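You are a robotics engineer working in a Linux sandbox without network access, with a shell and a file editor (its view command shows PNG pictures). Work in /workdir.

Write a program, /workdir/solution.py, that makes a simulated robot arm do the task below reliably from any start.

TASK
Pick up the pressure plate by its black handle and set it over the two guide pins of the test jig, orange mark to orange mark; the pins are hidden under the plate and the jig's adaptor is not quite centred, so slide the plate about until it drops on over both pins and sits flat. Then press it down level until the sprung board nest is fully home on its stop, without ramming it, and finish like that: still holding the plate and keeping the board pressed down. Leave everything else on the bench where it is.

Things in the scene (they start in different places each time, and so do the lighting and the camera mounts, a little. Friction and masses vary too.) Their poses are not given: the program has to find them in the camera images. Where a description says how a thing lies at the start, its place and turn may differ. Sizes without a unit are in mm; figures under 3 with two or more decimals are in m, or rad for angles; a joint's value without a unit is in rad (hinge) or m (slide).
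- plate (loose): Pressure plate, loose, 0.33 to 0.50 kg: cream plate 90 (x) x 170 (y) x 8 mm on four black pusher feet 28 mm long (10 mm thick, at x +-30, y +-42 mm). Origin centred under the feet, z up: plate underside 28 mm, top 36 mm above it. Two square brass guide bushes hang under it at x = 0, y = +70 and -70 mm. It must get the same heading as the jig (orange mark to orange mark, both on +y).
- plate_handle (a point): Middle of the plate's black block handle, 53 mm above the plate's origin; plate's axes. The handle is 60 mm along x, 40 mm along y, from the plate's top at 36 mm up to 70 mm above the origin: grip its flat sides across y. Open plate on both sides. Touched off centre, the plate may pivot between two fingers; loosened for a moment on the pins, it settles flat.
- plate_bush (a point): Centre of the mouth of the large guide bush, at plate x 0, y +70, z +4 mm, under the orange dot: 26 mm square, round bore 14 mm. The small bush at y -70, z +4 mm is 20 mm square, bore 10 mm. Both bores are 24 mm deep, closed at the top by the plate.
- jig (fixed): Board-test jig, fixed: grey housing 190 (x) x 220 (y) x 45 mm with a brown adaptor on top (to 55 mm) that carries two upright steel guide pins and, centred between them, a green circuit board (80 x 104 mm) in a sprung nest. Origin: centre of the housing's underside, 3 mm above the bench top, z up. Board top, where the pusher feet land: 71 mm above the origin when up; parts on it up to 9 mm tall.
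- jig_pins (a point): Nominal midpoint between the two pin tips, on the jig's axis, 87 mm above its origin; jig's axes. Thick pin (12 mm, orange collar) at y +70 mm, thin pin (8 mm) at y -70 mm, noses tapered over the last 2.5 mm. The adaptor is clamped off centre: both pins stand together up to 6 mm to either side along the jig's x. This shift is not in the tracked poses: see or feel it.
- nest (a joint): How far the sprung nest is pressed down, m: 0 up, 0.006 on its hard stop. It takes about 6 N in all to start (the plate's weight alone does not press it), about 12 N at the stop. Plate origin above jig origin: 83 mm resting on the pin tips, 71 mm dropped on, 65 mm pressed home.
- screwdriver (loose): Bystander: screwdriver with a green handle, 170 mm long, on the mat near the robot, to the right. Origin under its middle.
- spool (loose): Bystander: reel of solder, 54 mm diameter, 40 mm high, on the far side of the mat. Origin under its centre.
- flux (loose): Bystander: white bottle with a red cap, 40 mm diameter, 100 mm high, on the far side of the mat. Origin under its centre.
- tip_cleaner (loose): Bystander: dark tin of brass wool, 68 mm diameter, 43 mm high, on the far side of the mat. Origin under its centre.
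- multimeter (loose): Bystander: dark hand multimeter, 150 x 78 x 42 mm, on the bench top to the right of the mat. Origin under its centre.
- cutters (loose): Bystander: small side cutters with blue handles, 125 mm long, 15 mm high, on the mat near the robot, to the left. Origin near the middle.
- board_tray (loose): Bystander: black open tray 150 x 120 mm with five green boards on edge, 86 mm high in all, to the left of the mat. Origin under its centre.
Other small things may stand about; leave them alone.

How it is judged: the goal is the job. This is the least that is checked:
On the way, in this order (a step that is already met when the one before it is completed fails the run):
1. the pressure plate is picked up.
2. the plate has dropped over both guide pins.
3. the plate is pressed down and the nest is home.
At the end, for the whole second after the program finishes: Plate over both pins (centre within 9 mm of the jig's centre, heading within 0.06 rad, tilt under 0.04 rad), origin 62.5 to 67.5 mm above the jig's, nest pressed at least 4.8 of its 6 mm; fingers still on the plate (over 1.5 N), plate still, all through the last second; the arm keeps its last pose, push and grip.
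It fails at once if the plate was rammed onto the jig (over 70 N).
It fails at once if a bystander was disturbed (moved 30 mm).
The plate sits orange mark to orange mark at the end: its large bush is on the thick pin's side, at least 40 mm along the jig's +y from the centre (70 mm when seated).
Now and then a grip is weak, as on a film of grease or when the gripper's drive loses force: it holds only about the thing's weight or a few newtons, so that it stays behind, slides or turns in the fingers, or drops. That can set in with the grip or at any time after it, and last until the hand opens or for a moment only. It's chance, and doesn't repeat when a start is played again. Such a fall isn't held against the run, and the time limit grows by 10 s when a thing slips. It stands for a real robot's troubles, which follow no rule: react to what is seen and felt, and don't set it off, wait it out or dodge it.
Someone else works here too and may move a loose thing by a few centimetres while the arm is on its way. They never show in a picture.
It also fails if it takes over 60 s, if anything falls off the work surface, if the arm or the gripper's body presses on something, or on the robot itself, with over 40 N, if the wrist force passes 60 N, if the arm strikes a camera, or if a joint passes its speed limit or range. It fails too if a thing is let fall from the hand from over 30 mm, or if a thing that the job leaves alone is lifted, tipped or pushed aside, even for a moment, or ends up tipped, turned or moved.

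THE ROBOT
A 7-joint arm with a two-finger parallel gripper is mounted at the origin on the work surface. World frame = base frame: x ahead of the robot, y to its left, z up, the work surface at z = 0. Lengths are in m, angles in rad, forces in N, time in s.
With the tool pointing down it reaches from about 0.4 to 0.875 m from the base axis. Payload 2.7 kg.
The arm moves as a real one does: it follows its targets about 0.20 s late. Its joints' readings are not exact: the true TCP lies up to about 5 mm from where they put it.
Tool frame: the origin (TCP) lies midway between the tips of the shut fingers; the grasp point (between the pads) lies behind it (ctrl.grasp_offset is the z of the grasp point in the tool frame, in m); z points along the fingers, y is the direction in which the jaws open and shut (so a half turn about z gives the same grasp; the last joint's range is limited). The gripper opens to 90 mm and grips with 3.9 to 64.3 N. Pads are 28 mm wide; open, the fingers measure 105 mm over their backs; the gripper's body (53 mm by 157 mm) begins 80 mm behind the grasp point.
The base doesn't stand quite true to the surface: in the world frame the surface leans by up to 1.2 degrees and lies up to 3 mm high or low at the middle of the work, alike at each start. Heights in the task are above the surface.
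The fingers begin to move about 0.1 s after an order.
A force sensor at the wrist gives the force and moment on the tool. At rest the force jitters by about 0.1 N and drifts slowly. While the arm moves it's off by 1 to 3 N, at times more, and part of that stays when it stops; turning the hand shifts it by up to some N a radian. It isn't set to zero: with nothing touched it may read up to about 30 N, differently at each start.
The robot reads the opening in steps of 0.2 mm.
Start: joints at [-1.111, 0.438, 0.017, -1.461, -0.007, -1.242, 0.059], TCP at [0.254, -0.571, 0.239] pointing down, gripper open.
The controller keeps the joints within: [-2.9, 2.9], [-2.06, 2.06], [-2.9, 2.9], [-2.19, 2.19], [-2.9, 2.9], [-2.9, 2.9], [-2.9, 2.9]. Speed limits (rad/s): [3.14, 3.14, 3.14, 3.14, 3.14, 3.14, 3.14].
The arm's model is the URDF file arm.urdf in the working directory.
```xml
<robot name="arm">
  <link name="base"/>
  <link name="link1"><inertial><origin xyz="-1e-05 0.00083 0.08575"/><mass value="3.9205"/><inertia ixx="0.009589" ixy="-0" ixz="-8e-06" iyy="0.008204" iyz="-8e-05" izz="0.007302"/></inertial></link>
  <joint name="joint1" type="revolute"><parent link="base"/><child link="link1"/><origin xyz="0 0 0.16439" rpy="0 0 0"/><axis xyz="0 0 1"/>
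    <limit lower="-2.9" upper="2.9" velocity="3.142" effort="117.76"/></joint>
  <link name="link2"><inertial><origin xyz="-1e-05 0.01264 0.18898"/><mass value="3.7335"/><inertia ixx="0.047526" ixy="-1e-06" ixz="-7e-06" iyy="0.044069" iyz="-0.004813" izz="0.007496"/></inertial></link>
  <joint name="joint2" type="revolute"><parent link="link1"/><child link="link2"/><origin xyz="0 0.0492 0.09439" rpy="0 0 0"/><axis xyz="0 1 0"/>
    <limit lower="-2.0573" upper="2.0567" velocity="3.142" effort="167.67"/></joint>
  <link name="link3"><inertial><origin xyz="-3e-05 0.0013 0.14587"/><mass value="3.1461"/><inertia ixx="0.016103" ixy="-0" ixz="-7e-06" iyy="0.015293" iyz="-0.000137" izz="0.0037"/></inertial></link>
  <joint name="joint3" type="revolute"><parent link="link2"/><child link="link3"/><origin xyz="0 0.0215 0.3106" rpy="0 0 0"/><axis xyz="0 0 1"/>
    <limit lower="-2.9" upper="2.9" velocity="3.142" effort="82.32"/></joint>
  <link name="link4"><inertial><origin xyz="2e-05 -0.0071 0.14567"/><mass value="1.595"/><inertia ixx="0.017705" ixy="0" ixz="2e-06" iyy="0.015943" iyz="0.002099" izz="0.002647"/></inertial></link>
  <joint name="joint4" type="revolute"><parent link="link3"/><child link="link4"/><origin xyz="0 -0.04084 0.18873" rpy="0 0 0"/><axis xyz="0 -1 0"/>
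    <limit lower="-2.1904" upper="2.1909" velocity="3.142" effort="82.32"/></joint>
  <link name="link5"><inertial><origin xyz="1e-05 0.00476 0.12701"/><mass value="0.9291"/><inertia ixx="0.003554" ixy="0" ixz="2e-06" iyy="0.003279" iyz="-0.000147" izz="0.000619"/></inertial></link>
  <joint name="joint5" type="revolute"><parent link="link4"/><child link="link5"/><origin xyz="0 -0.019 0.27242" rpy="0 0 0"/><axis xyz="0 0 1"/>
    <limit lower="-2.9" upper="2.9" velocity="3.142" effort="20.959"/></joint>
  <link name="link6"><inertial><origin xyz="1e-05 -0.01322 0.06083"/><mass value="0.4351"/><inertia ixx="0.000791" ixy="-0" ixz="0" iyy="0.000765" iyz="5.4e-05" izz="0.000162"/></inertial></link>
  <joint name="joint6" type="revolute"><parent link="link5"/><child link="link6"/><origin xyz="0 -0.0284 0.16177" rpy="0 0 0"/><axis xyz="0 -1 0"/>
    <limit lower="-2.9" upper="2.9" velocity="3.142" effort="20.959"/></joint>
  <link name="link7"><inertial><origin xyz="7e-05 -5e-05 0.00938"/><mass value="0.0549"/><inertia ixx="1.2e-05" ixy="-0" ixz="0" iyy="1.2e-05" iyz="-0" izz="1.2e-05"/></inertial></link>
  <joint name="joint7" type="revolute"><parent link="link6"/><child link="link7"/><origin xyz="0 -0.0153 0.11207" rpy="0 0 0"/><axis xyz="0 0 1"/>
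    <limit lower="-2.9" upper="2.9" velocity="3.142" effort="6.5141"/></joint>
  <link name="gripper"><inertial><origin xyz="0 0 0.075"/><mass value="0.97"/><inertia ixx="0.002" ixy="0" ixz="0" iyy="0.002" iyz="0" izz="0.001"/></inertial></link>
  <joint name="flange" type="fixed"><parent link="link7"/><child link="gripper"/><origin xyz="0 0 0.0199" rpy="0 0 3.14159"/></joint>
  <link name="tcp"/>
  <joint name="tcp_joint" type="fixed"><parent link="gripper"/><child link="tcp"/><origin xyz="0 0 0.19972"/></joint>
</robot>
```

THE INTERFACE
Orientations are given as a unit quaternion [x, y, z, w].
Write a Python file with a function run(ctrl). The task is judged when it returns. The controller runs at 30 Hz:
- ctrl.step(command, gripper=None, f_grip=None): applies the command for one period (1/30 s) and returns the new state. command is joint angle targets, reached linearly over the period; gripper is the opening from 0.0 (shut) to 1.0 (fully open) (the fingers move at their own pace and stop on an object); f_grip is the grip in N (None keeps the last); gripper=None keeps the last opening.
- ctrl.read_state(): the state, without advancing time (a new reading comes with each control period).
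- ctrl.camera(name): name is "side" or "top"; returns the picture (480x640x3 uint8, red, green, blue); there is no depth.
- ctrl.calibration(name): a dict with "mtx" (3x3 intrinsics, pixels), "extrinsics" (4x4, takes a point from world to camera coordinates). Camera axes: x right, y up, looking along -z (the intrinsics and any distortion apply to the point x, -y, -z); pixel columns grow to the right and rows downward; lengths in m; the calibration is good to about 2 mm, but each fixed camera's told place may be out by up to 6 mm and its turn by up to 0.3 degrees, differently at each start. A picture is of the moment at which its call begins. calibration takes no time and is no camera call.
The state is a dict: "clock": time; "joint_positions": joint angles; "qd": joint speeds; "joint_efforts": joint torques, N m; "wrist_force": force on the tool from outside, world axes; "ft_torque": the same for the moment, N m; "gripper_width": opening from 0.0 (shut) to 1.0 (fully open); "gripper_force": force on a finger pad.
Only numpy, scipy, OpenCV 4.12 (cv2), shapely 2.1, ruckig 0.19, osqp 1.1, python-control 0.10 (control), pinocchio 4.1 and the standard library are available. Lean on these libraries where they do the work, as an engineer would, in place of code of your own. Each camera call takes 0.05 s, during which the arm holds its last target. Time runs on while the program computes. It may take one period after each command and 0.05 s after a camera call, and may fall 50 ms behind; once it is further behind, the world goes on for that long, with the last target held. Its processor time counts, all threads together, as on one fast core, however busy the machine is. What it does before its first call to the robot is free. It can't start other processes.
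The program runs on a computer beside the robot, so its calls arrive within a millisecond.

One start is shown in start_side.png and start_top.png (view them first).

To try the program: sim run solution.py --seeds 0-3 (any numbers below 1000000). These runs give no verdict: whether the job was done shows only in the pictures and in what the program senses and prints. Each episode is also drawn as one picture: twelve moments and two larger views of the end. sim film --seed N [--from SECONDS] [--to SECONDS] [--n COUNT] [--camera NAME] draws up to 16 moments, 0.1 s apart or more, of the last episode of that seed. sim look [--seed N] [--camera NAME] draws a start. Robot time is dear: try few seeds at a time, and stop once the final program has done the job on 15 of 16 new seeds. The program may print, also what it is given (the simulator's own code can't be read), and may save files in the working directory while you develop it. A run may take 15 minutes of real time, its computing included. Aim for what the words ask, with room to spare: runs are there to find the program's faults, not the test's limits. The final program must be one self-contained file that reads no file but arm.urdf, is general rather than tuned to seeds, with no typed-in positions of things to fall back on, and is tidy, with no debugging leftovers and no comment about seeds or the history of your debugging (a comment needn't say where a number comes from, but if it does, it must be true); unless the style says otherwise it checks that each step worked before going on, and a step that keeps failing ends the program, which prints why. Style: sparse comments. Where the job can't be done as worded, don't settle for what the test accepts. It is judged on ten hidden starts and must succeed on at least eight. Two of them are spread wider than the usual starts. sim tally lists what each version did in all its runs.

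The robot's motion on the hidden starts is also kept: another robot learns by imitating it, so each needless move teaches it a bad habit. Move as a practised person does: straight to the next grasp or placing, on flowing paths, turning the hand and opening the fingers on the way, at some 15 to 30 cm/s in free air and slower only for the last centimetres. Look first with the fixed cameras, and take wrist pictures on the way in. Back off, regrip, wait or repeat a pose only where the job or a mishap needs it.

View /workdir/start_side.png

View /workdir/start_top.png

```bash
cd /workdir; ls -la; sim --help; sim run --help; sim look --help; sim film --help; nproc; which python python3
```

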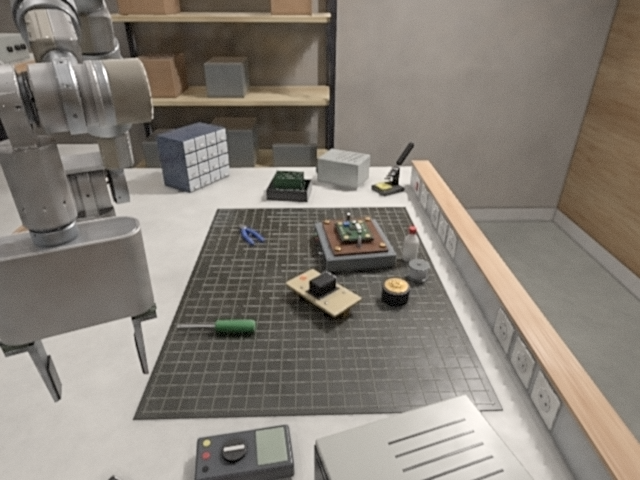

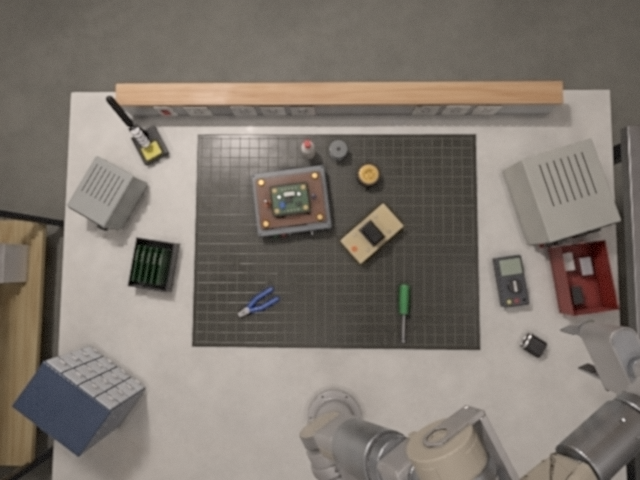

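```text
total 808
drwxr-xr-x  3 agent agent   4096 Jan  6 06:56 .
drwxr-xr-x 23 root  root    4096 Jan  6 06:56 ..
-rw-r--r--  1 agent agent   3460 Jan  1  1970 arm.urdf
drwxr-xr-x  2 agent agent   4096 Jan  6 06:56 pics
-rw-r--r--  1 agent agent 436692 Jan  1  1970 start_side.png
-rw-r--r--  1 agent agent 368657 Jan  1  1970 start_top.png
usage: sim [-h] {run,look,film,tally} ...

positional arguments:
  {run,look,film,tally}

options:
  -h, --help            show this help message and exit
usage: sim run [-h] [--seeds SEEDS] [--film] program

positional arguments:
  program

options:
  -h, --help     show this help message and exit
  --seeds SEEDS
  --film
usage: sim look [-h] [--seed SEED] [--camera CAMERA]

options:
  -h, --help       show this help message and exit
  --seed SEED
  --camera CAMERA
usage: sim film [-h] [--seed SEED] [--from START] [--to STOP] [--n N]
                [--camera CAMERA]

options:
  -h, --help       show this help message and exit
  --seed SEED
  --from START
  --to STOP
  --n N
  --camera CAMERA
4
/bin/python
/bin/python3
```

```bash
cd /workdir; mkdir -p dev data; cat > dev/probe.py <<'E'
import numpy as np, pickle, time, os
def run(ctrl):
    s=ctrl.read_state()
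    d={'state':s,'go':ctrl.grasp_offset}
    for n in ('side','top'):
        d[n]=[ctrl.camera(n) for _ in range(2)]
        d[n+'_cal']=ctrl.calibration(n)
        print(n,d[n+'_cal'])
    print(s,ctrl.grasp_offset,[a for a in dir(ctrl) if a[0]!='_'])
    k=len([f for f in os.listdir('data') if f.startswith('p')])
    pickle.dump(d,open('data/p%d_%d.pkl'%(k,int(abs(s['wrist_force'][0])*1000)),'wb'))
E
time sim run dev/probe.py --seeds 0-3; ls data pics; sim look --seed 5; sim look --seed 5 --camera top
```

```text
seed 0: ran (1.5 s)
  peaks (forces smoothed over 0.04 s; joint_speed as a share of its limit): {'wrist_N': 0.02, 'joint_speed': 0.0}
  printed:
    side {'mtx': array([[439.35315205,   0.        , 320.68020303],
           [  0.        , 439.35315205, 241.99501123],
           [  0.        ,   0.        ,   1.        ]]), 'extrinsics': array([[ 9.98892945e-01, -4.08746260e-02,  2.32841073e-02,
            -5.40382780e-01],
           [ 5.36483754e-04,  5.04837842e-01,  8.63214032e-01,
            -7.89182817e-02],
           [-4.70382492e-02, -8.62245915e-01,  5.04300888e-01,
            -1.14144011e+00],
           [ 0.00000000e+00,  0.00000000e+00,  0.00000000e+00,
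             1.00000000e+00]])}
    top {'mtx': array([[401.21134336,   0.        , 320.17768977],
           [  0.        , 401.21134336, 238.67716985],
           [  0.        ,   0.        ,   1.        ]]), 'extrinsics': array([[-0.00743241, -0.99992448,  0.00978697,  0.0175162 ],
           [ 0.99391634, -0.00631152,  0.10995672, -0.54344653],
           [-0.10988664,  0.01054467,  0.99388819, -1.16309737],
           [ 0.        ,  0.        ,  0.        ,  1.        ]])}
    {'clock': 0.0, 'joint_positions': array([-1.11089363,  0.43926551,  0.01657421, -1.46225415, -0.00726976,
           -1.2417984 ,  0.05850539]), 'qd': array([-7.13803994e-04,  1.34100593e-05, -4.33267763e-04,  1.28905839e-04,
            2.76109328e-04,  1.23211238e-03,  3.30384445e-05]), 'joint_efforts': array([-2.18272613e-01, -3.70106294e+01, -1.20720420e+00,  1.13352466e+01,
           -5.58218444e-01, -3.32781618e-02,  5.03592544e-03]), 'wrist_force': array([  5.7295526 ,  11.08919502, -18.57931261]), 'ft_torque': array([ 0.35347624, -0.01717624,  0.09765563]), 'gripper_force': 0.0, 'gripper_width': 0.999375} -0.0115 ['MotionError', 'calibration', 'camera', 'grasp_offset', 'read_state', 'step']
seed 1: ran (1.5 s)
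  peaks (forces smoothed over 0.04 s; joint_speed as a share of its limit): {'wrist_N': 0.02, 'joint_speed': 0.0}
  printed:
    side {'mtx': array([[439.35315205,   0.        , 320.68020303],
           [  0.        , 439.35315205, 241.99501123],
           [  0.        ,   0.        ,   1.        ]]), 'extrinsics': array([[ 0.99823252, -0.05874694, -0.00897971, -0.53453847],
           [ 0.03801483,  0.51506026,  0.85631057, -0.10238424],
           [-0.04568053, -0.85513842,  0.51638316, -1.13822369],
           [ 0.        ,  0.        ,  0.        ,  1.        ]])}
    top {'mtx': array([[401.21134336,   0.        , 320.17768977],
           [  0.        , 401.21134336, 238.67716985],
           [  0.        ,   0.        ,   1.        ]]), 'extrinsics': array([[-0.02010608, -0.99978674,  0.00471442,  0.03918474],
           [ 0.9926438 , -0.01939891,  0.11950721, -0.53877147],
           [-0.11939027,  0.00708256,  0.99282214, -1.18056042],
           [ 0.        ,  0.        ,  0.        ,  1.        ]])}
    {'clock': 0.0, 'joint_positions': array([-1.11089025,  0.43926861,  0.0165695 , -1.46225752, -0.0072688 ,
           -1.24178946,  0.05849871]), 'qd': array([-0.00062651,  0.00023511,  0.00070566,  0.00064534,  0.00035104,
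            0.00077898,  0.00020407]), 'joint_efforts': array([-2.17539267e-01, -3.70051726e+01, -1.20458092e+00,  1.13417423e+01,
           -5.53357599e-01, -3.11823700e-02,  4.95048669e-03]), 'wrist_force': array([  1.67263653, -10.51675688,  -4.78944586]), 'ft_torque': array([ 0.02773633, -0.00318973,  0.00723068]), 'gripper_force': 0.0, 'gripper_width': 0.999375} -0.0115 ['MotionError', 'calibration', 'camera', 'grasp_offset', 'read_state', 'step']
seed 2: ran (1.5 s)
  peaks (forces smoothed over 0.04 s; joint_speed as a share of its limit): {'wrist_N': 0.02, 'joint_speed': 0.0}
  printed:
    side {'mtx': array([[439.35315205,   0.        , 320.68020303],
           [  0.        , 439.35315205, 241.99501123],
           [  0.        ,   0.        ,   1.        ]]), 'extrinsics': array([[ 0.99822433, -0.05279092,  0.02759162, -0.54973294],
           [ 0.00513227,  0.53770764,  0.84311574, -0.07646418],
           [-0.05934508, -0.84147704,  0.53702379, -1.14085076],
           [ 0.        ,  0.        ,  0.        ,  1.        ]])}
    top {'mtx': array([[401.21134336,   0.        , 320.17768977],
           [  0.        , 401.21134336, 238.67716985],
           [  0.        ,   0.        ,   1.        ]]), 'extrinsics': array([[ 0.01411586, -0.99931377,  0.03424514,  0.00579537],
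           [ 0.99327818,  0.01794928,  0.11435155, -0.54622393],
           [-0.11488776,  0.03240078,  0.99284993, -1.18786243],
           [ 0.        ,  0.        ,  0.        ,  1.        ]])}
    {'clock': 0.0, 'joint_positions': array([-1.11088571,  0.43926872,  0.01657167, -1.46225447, -0.00727248,
           -1.24178675,  0.05850096]), 'qd': array([ 2.55288558e-04,  4.73288757e-04,  4.18875460e-04, -3.06298856e-04,
            2.77350696e-04,  4.74385791e-04,  1.95343720e-05]), 'joint_efforts': array([-2.18371056e-01, -3.70101813e+01, -1.21273653e+00,  1.13351871e+01,
           -5.56723496e-01, -3.29078169e-02, -8.66461701e-04]), 'wrist_force': array([ -0.42769547,  -4.05267347, -15.92965453]), 'ft_torque': array([ 0.10869095, -0.23310319,  0.05563118]), 'gripper_force': 0.0, 'gripper_width': 0.999375} -0.0115 ['MotionError', 'calibration', 'camera', 'grasp_offset', 'read_state', 'step']
seed 3: ran (1.5 s)
  peaks (forces smoothed over 0.04 s; joint_speed as a share of its limit): {'wrist_N': 0.02, 'joint_speed': 0.0}
  printed:
    side {'mtx': array([[439.35315205,   0.        , 320.68020303],
           [  0.        , 439.35315205, 241.99501123],
           [  0.        ,   0.        ,   1.        ]]), 'extrinsics': array([[ 0.99850682, -0.04885318,  0.02444379, -0.52707695],
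           [ 0.00390891,  0.51021548,  0.86003772, -0.08554666],
           [-0.05448717, -0.85865798,  0.5096446 , -1.11859326],
           [ 0.        ,  0.        ,  0.        ,  1.        ]])}
    top {'mtx': array([[401.21134336,   0.        , 320.17768977],
           [  0.        , 401.21134336, 238.67716985],
           [  0.        ,   0.        ,   1.        ]]), 'extrinsics': array([[ 2.34454123e-02, -9.99725078e-01, -2.86199058e-04,
             2.78150769e-02],
           [ 9.96134233e-01,  2.33369561e-02,  8.46875246e-02,
            -5.23519376e-01],
           [-8.46575631e-02, -2.27062661e-03,  9.96407518e-01,
            -1.20284377e+00],
           [ 0.00000000e+00,  0.00000000e+00,  0.00000000e+00,
             1.00000000e+00]])}
    {'clock': 0.0, 'joint_positions': array([-1.11088898,  0.43926811,  0.0165683 , -1.46225485, -0.00726426,
           -1.24179124,  0.05850202]), 'qd': array([-5.63178241e-05,  5.91106483e-04, -5.66802941e-05, -1.67307106e-04,
           -1.18660196e-05, -3.73691987e-05, -5.83141779e-05]), 'joint_efforts': array([-2.12830986e-01, -3.70078511e+01, -1.20988760e+00,  1.13302037e+01,
           -5.56865363e-01, -2.97405558e-02,  6.08934326e-03]), 'wrist_force': array([ 5.21747155, -0.04691971,  0.43657783]), 'ft_torque': array([-0.00547896, -0.06921704,  0.03936799]), 'gripper_force': 0.0, 'gripper_width': 0.999375} -0.0115 ['MotionError', 'calibration', 'camera', 'grasp_offset', 'read_state', 'step']
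4 run
data:
p0_427.pkl
p1_5729.pkl
p2_5217.pkl
p3_1672.pkl

pics:
picture: /workdir/pics/look_1.png
picture: /workdir/pics/look_2.png

real	0m3.596s
user	0m0.025s
sys	0m0.000s
```

```bash
cd /workdir; cat > dev/zoom.py <<'E'
import pickle,glob,cv2,numpy as np
rows=[]
for f in sorted(glob.glob('data/p*.pkl')):
    d=pickle.load(open(f,'rb'))
    a=cv2.resize(d['top'][0][130:300,210:450],None,fx=4,fy=4,interpolation=cv2.INTER_CUBIC)
    b=cv2.resize(d['side'][0][185:355,230:470],None,fx=4,fy=4,interpolation=cv2.INTER_CUBIC)
    rows.append(np.hstack([a,b]))
    print(np.std(d['top'][0].astype(float)-d['top'][1])/1.41,np.std(d['side'][0].astype(float)-d['side'][1])/1.41)
cv2.imwrite('z0.png',np.vstack(rows[:2])[:,:,::-1]);cv2.imwrite('z1.png',np.vstack(rows[2:4])[:,:,::-1])
E
python dev/zoom.py
```

View /workdir/z0.png

View /workdir/z1.png

```text
1.6060224953272861 2.405845606719271
1.4085377091085738 2.501586924621382
1.4638958704454446 2.343440290015787
1.5165345206495897 2.460863116886528
```

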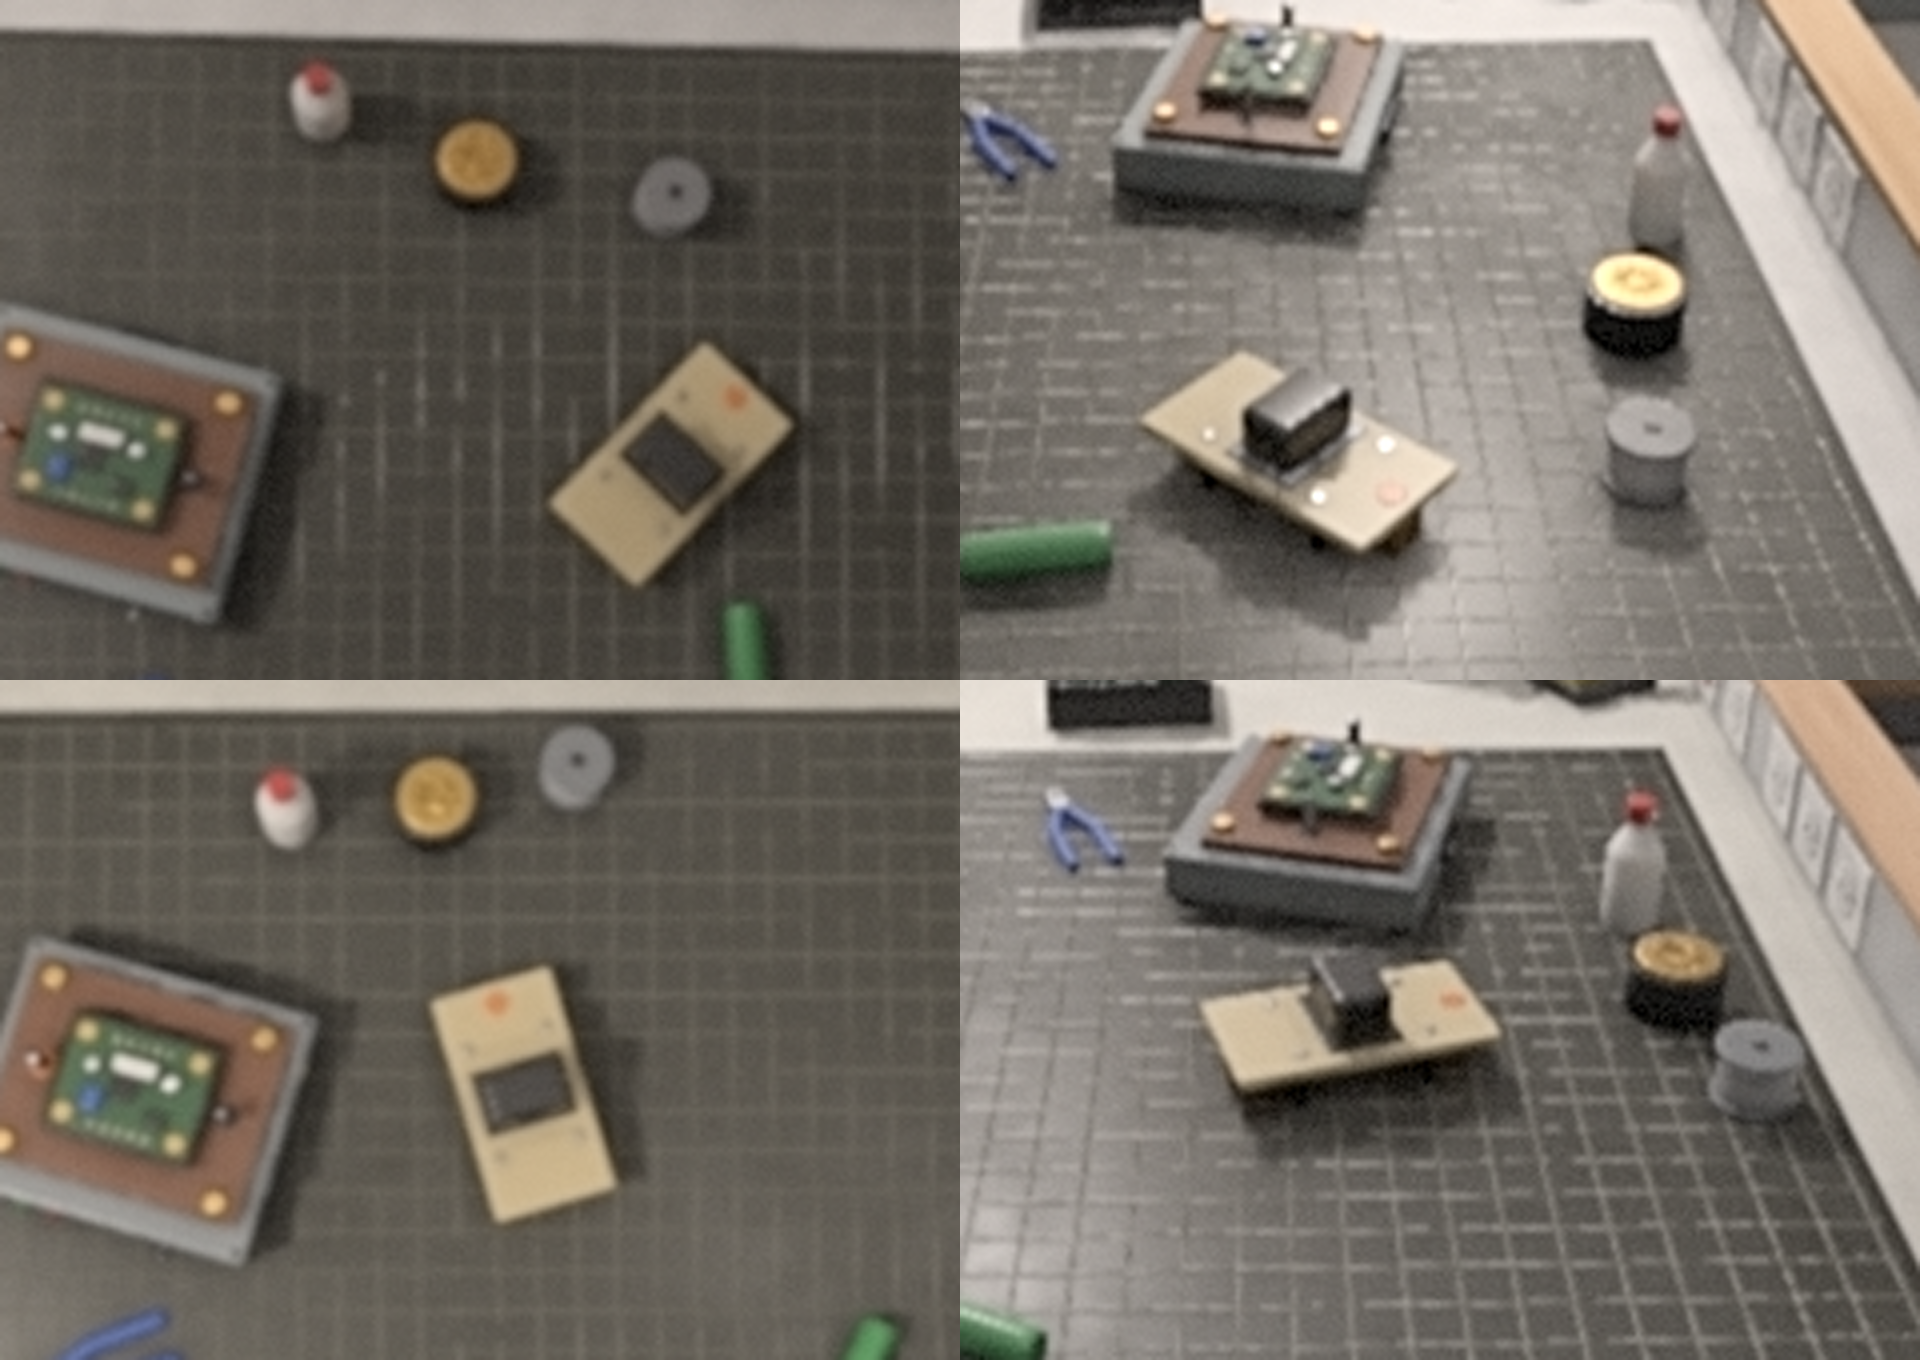

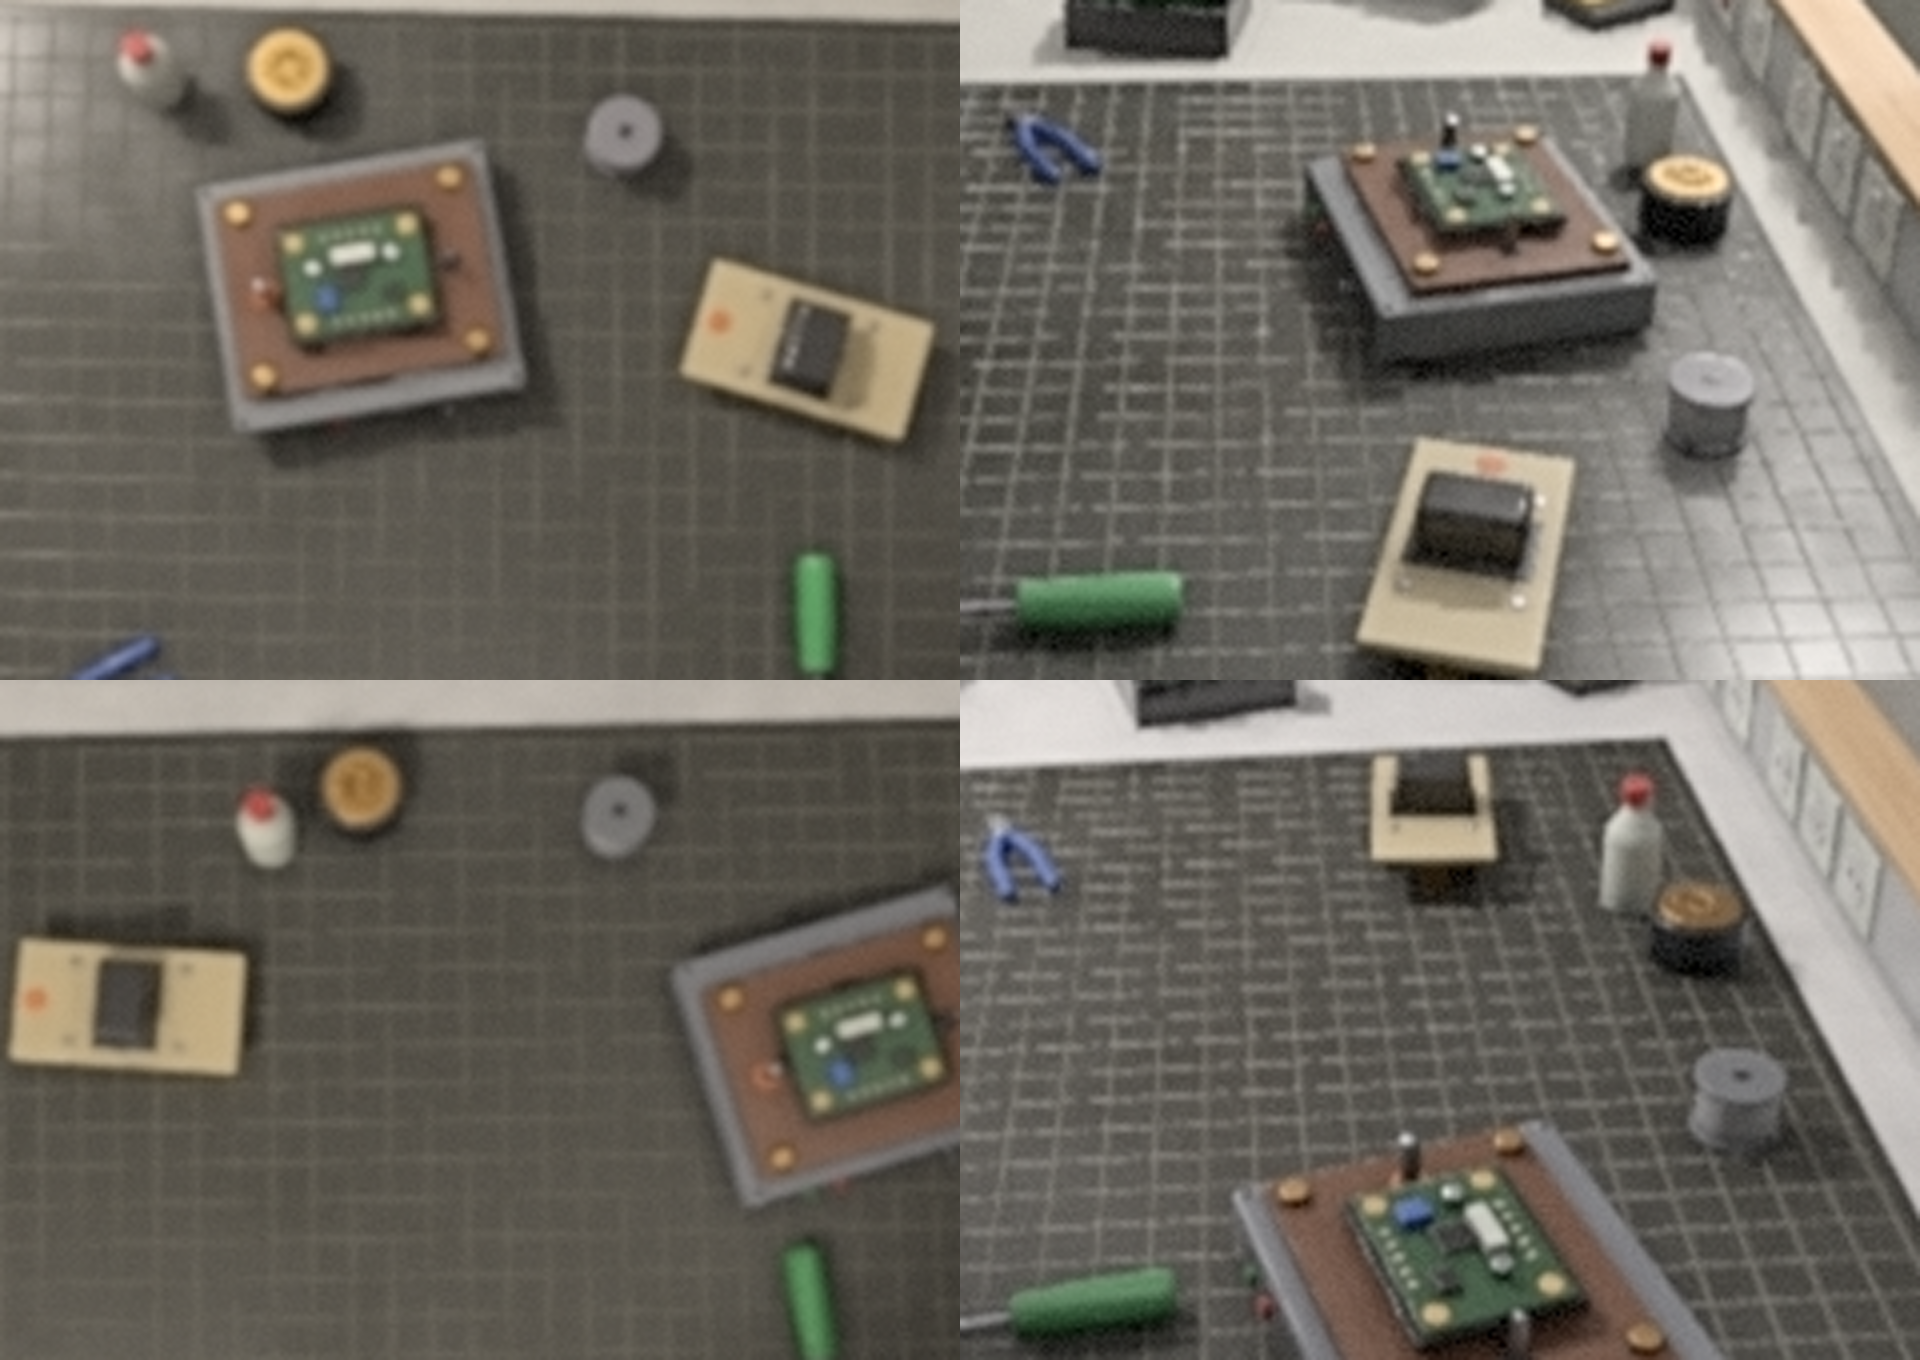

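```bash
cd /workdir; for s in $(seq 10 33); do sim look --seed $s --camera top >/dev/null; done; ls pics | wc -l; python - <<'E'
import cv2,numpy as np
ims=[cv2.imread(f'pics/look_{i}.png') for i in range(3,27)]
print(ims[0].shape, cv2.imread('pics/look_1.png').shape)
ims=[i[110:370,170:500] for i in ims]
cv2.imwrite('z0.png',np.vstack([np.hstack(ims[r*6:r*6+6]) for r in range(4)]))
E
```

View /workdir/z0.png

```text
26
(480, 640, 3) (480, 640, 3)
```

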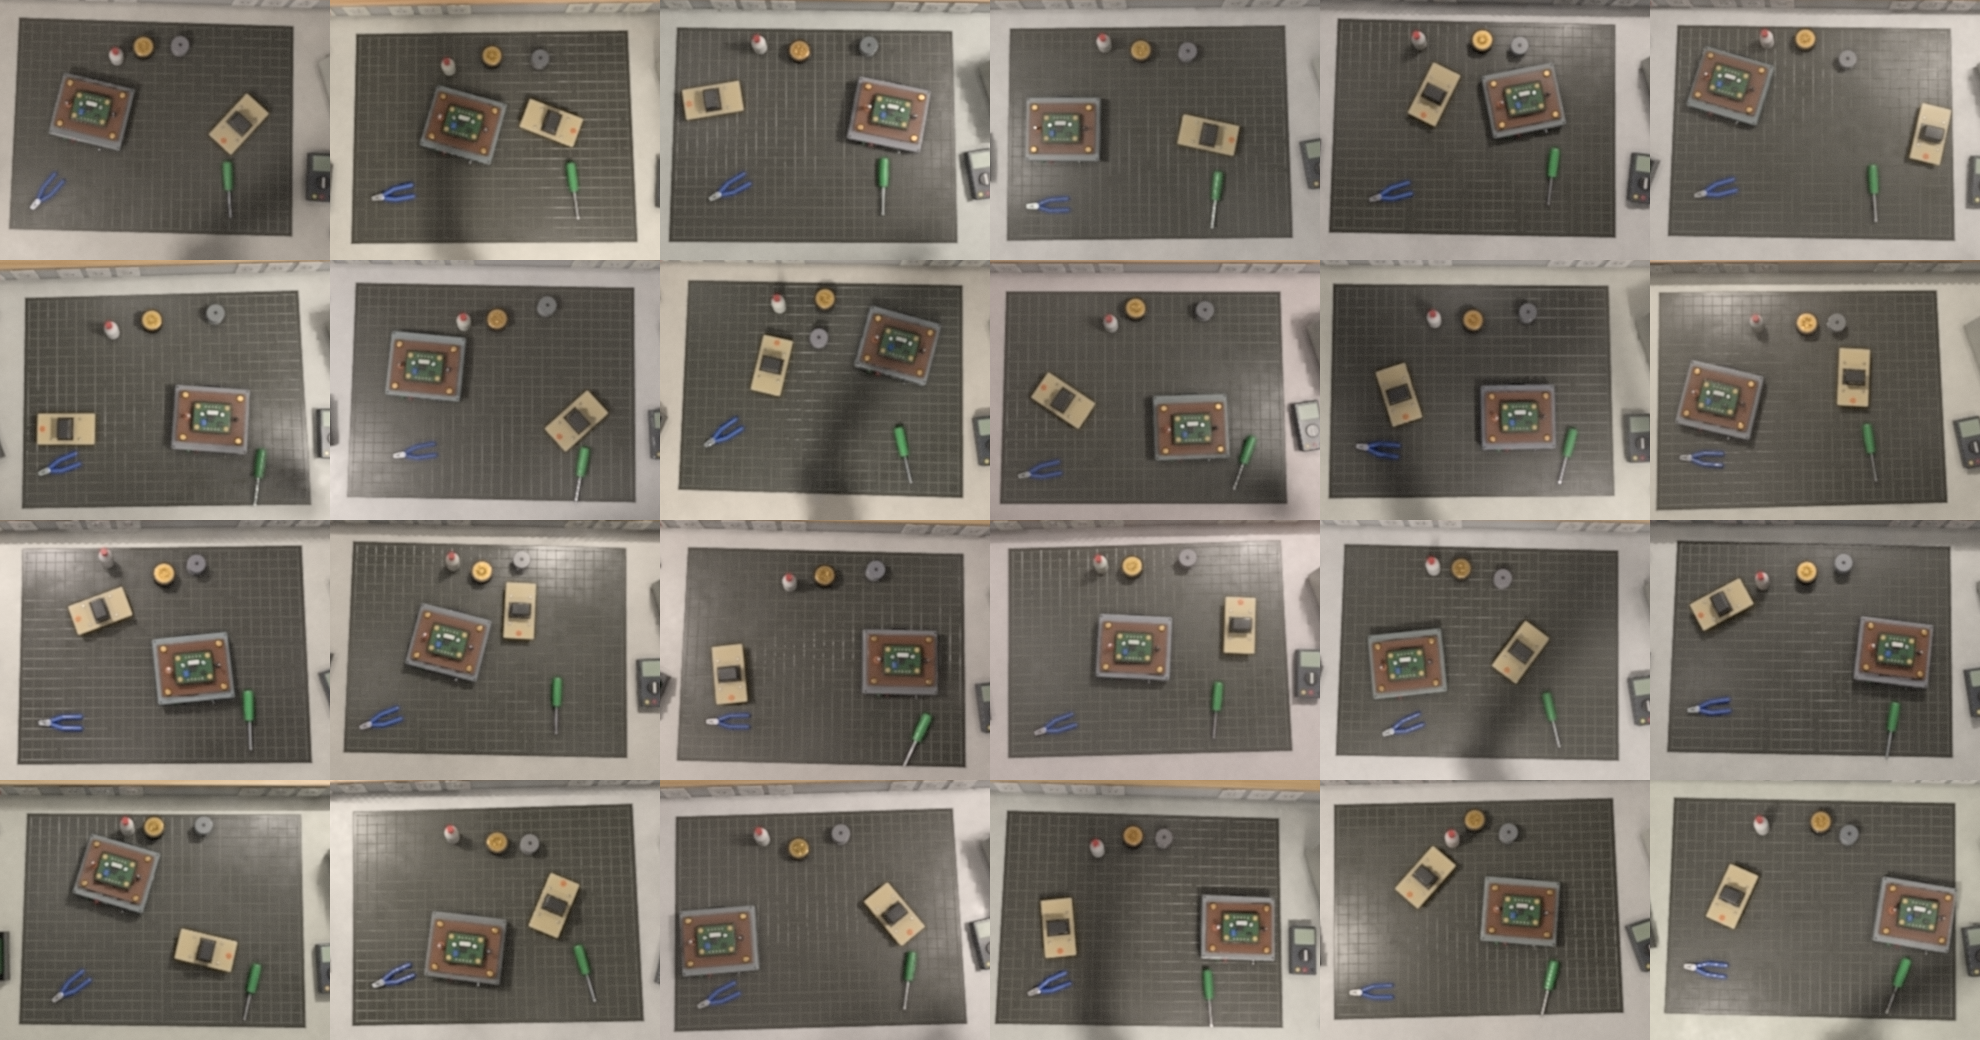

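```bash
cd /workdir; sed -i '/print(/d' dev/probe.py; sim run dev/probe.py --seeds 10-21 | grep -c ran; cat > dev/geo.py <<'E'
import pickle,glob,cv2,numpy as np
from scipy.optimize import least_squares
def P(c): return c['mtx']@np.diag([1,-1,-1.])@c['extrinsics'][:3]
def proj(M,X): h=X@M[:,:3].T+M[:,3]; return h[...,:2]/h[...,2:]
def back(M,uv,z):
    H=np.c_[M[:,0],M[:,1],M[:,2]*z+M[:,3]]; h=np.c_[uv,np.ones(len(uv))]@np.linalg.inv(H).T; return h[:,:2]/h[:,2:]
def rect(im,M,c,yaw,z,half=.125,res=.0005):
    g=np.arange(-half,half,res); x,y=np.meshgrid(g,-g); cs,sn=np.cos(yaw),np.sin(yaw)
    X=np.stack([c[0]+cs*x-sn*y,c[1]+sn*x+cs*y,0*x+z],-1); uv=proj(M,X).astype(np.float32)
    return cv2.remap(im,uv[...,0],uv[...,1],cv2.INTER_CUBIC)
if __name__=='__main__':
  acc=[];acs=[]
  for f in sorted(glob.glob('data/p*.pkl')):
    d=pickle.load(open(f,'rb')); im=np.mean(d['top'],0).astype(np.float32); M=P(d['top_cal'])
    r,g,b=im.transpose(2,0,1); s=r+g+b+1
    br=((r-g)/s>.05)&((g-b)/s<.07)&((g-b)>0)
    br[:120]=0;br[350:]=0;br[:,:170]=0;br[:,500:]=0
    n,l,st,c=cv2.connectedComponentsWithStats(br.astype(np.uint8)); k=1+st[1:,4].argmax()
    pts=back(M,np.argwhere(l==k)[:,::-1],.058); (cx,cy),(w,h),a=cv2.minAreaRect(pts.astype(np.float32)*1000)
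    a=np.radians((a+45)%90-45); c=np.array([cx,cy])/1000
    print(f,c.round(3),round(a,3),round(w),round(h), -np.linalg.inv(P(d['side_cal'])[:,:3])@P(d['side_cal'])[:,3])
    acc.append(rect(im,M,c,a,.058)); acs.append(rect(np.mean(d['side'],0).astype(np.float32),P(d['side_cal']),c,a,.058))
  cv2.imwrite('z0.png',cv2.resize(np.mean(acc,0),None,fx=2,fy=2)[:,:,::-1]*1.4)
  t=[cv2.resize(x,None,fx=.6,fy=.6) for x in acs[:16]]
  cv2.imwrite('z1.png',np.vstack([np.hstack(t[i*4:i*4+4]) for i in range(4)])[:,:,::-1])
E
python dev/geo.py
```

View /workdir/z0.png

View /workdir/z1.png

```text
12
data/p0_427.pkl [0.523 0.263] -0.242 198 150 [ 0.48144535 -0.94790526  0.69230018]
data/p10_7139.pkl [ 0.606 -0.137] 0.218 154 199 [ 0.47710346 -0.96945445  0.67422953]
data/p11_14522.pkl [0.584 0.209] -0.081 195 148 [ 0.48131212 -0.97450089  0.6596256 ]
data/p12_6169.pkl [ 0.653 -0.221] -0.244 196 152 [ 0.47407005 -0.95609651  0.68998006]
data/p13_12321.pkl [ 0.442 -0.139] 0.001 151 198 [ 0.47457526 -0.97614493  0.66682696]
data/p14_4658.pkl [ 0.433 -0.132] 0.031 150 196 [ 0.4837157  -0.96637772  0.68117096]
data/p15_7065.pkl [0.527 0.247] -0.249 198 153 [ 0.47803355 -0.95280545  0.6738256 ]
data/p1_5729.pkl [0.562 0.235] -0.297 198 152 [ 0.48613554 -0.96644908  0.65633496]
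data/p2_5217.pkl [0.635 0.104] 0.198 155 199 [ 0.46567534 -0.94259118  0.65654213]
data/p3_1672.pkl [ 0.583 -0.281] 0.265 152 202 [ 0.48549114 -0.95200726  0.67063225]
data/p4_8646.pkl [0.502 0.057] 0.404 114 221 [ 0.49225463 -0.96819687  0.69899746]
data/p5_2726.pkl [0.541 0.259] -0.009 192 149 [ 0.47221577 -0.95971844  0.68657664]
data/p6_4459.pkl [ 0.589 -0.216] -0.196 198 152 [ 0.46866149 -0.94738004  0.68832469]
data/p7_3688.pkl [0.571 0.187] -0.209 198 154 [ 0.50262668 -0.94729361  0.69543223]
data/p8_6317.pkl [ 0.459 -0.143] -0.097 198 150 [ 0.50337444 -0.97759649  0.66251321]
data/p9_2569.pkl [0.661 0.255] -0.266 196 151 [ 0.48047745 -0.95462689  0.68628782]
[ WARN:0@0.699] global loadsave.cpp:1063 imwrite_ Unsupported depth image for selected encoder is fallbacked to CV_8U.
```

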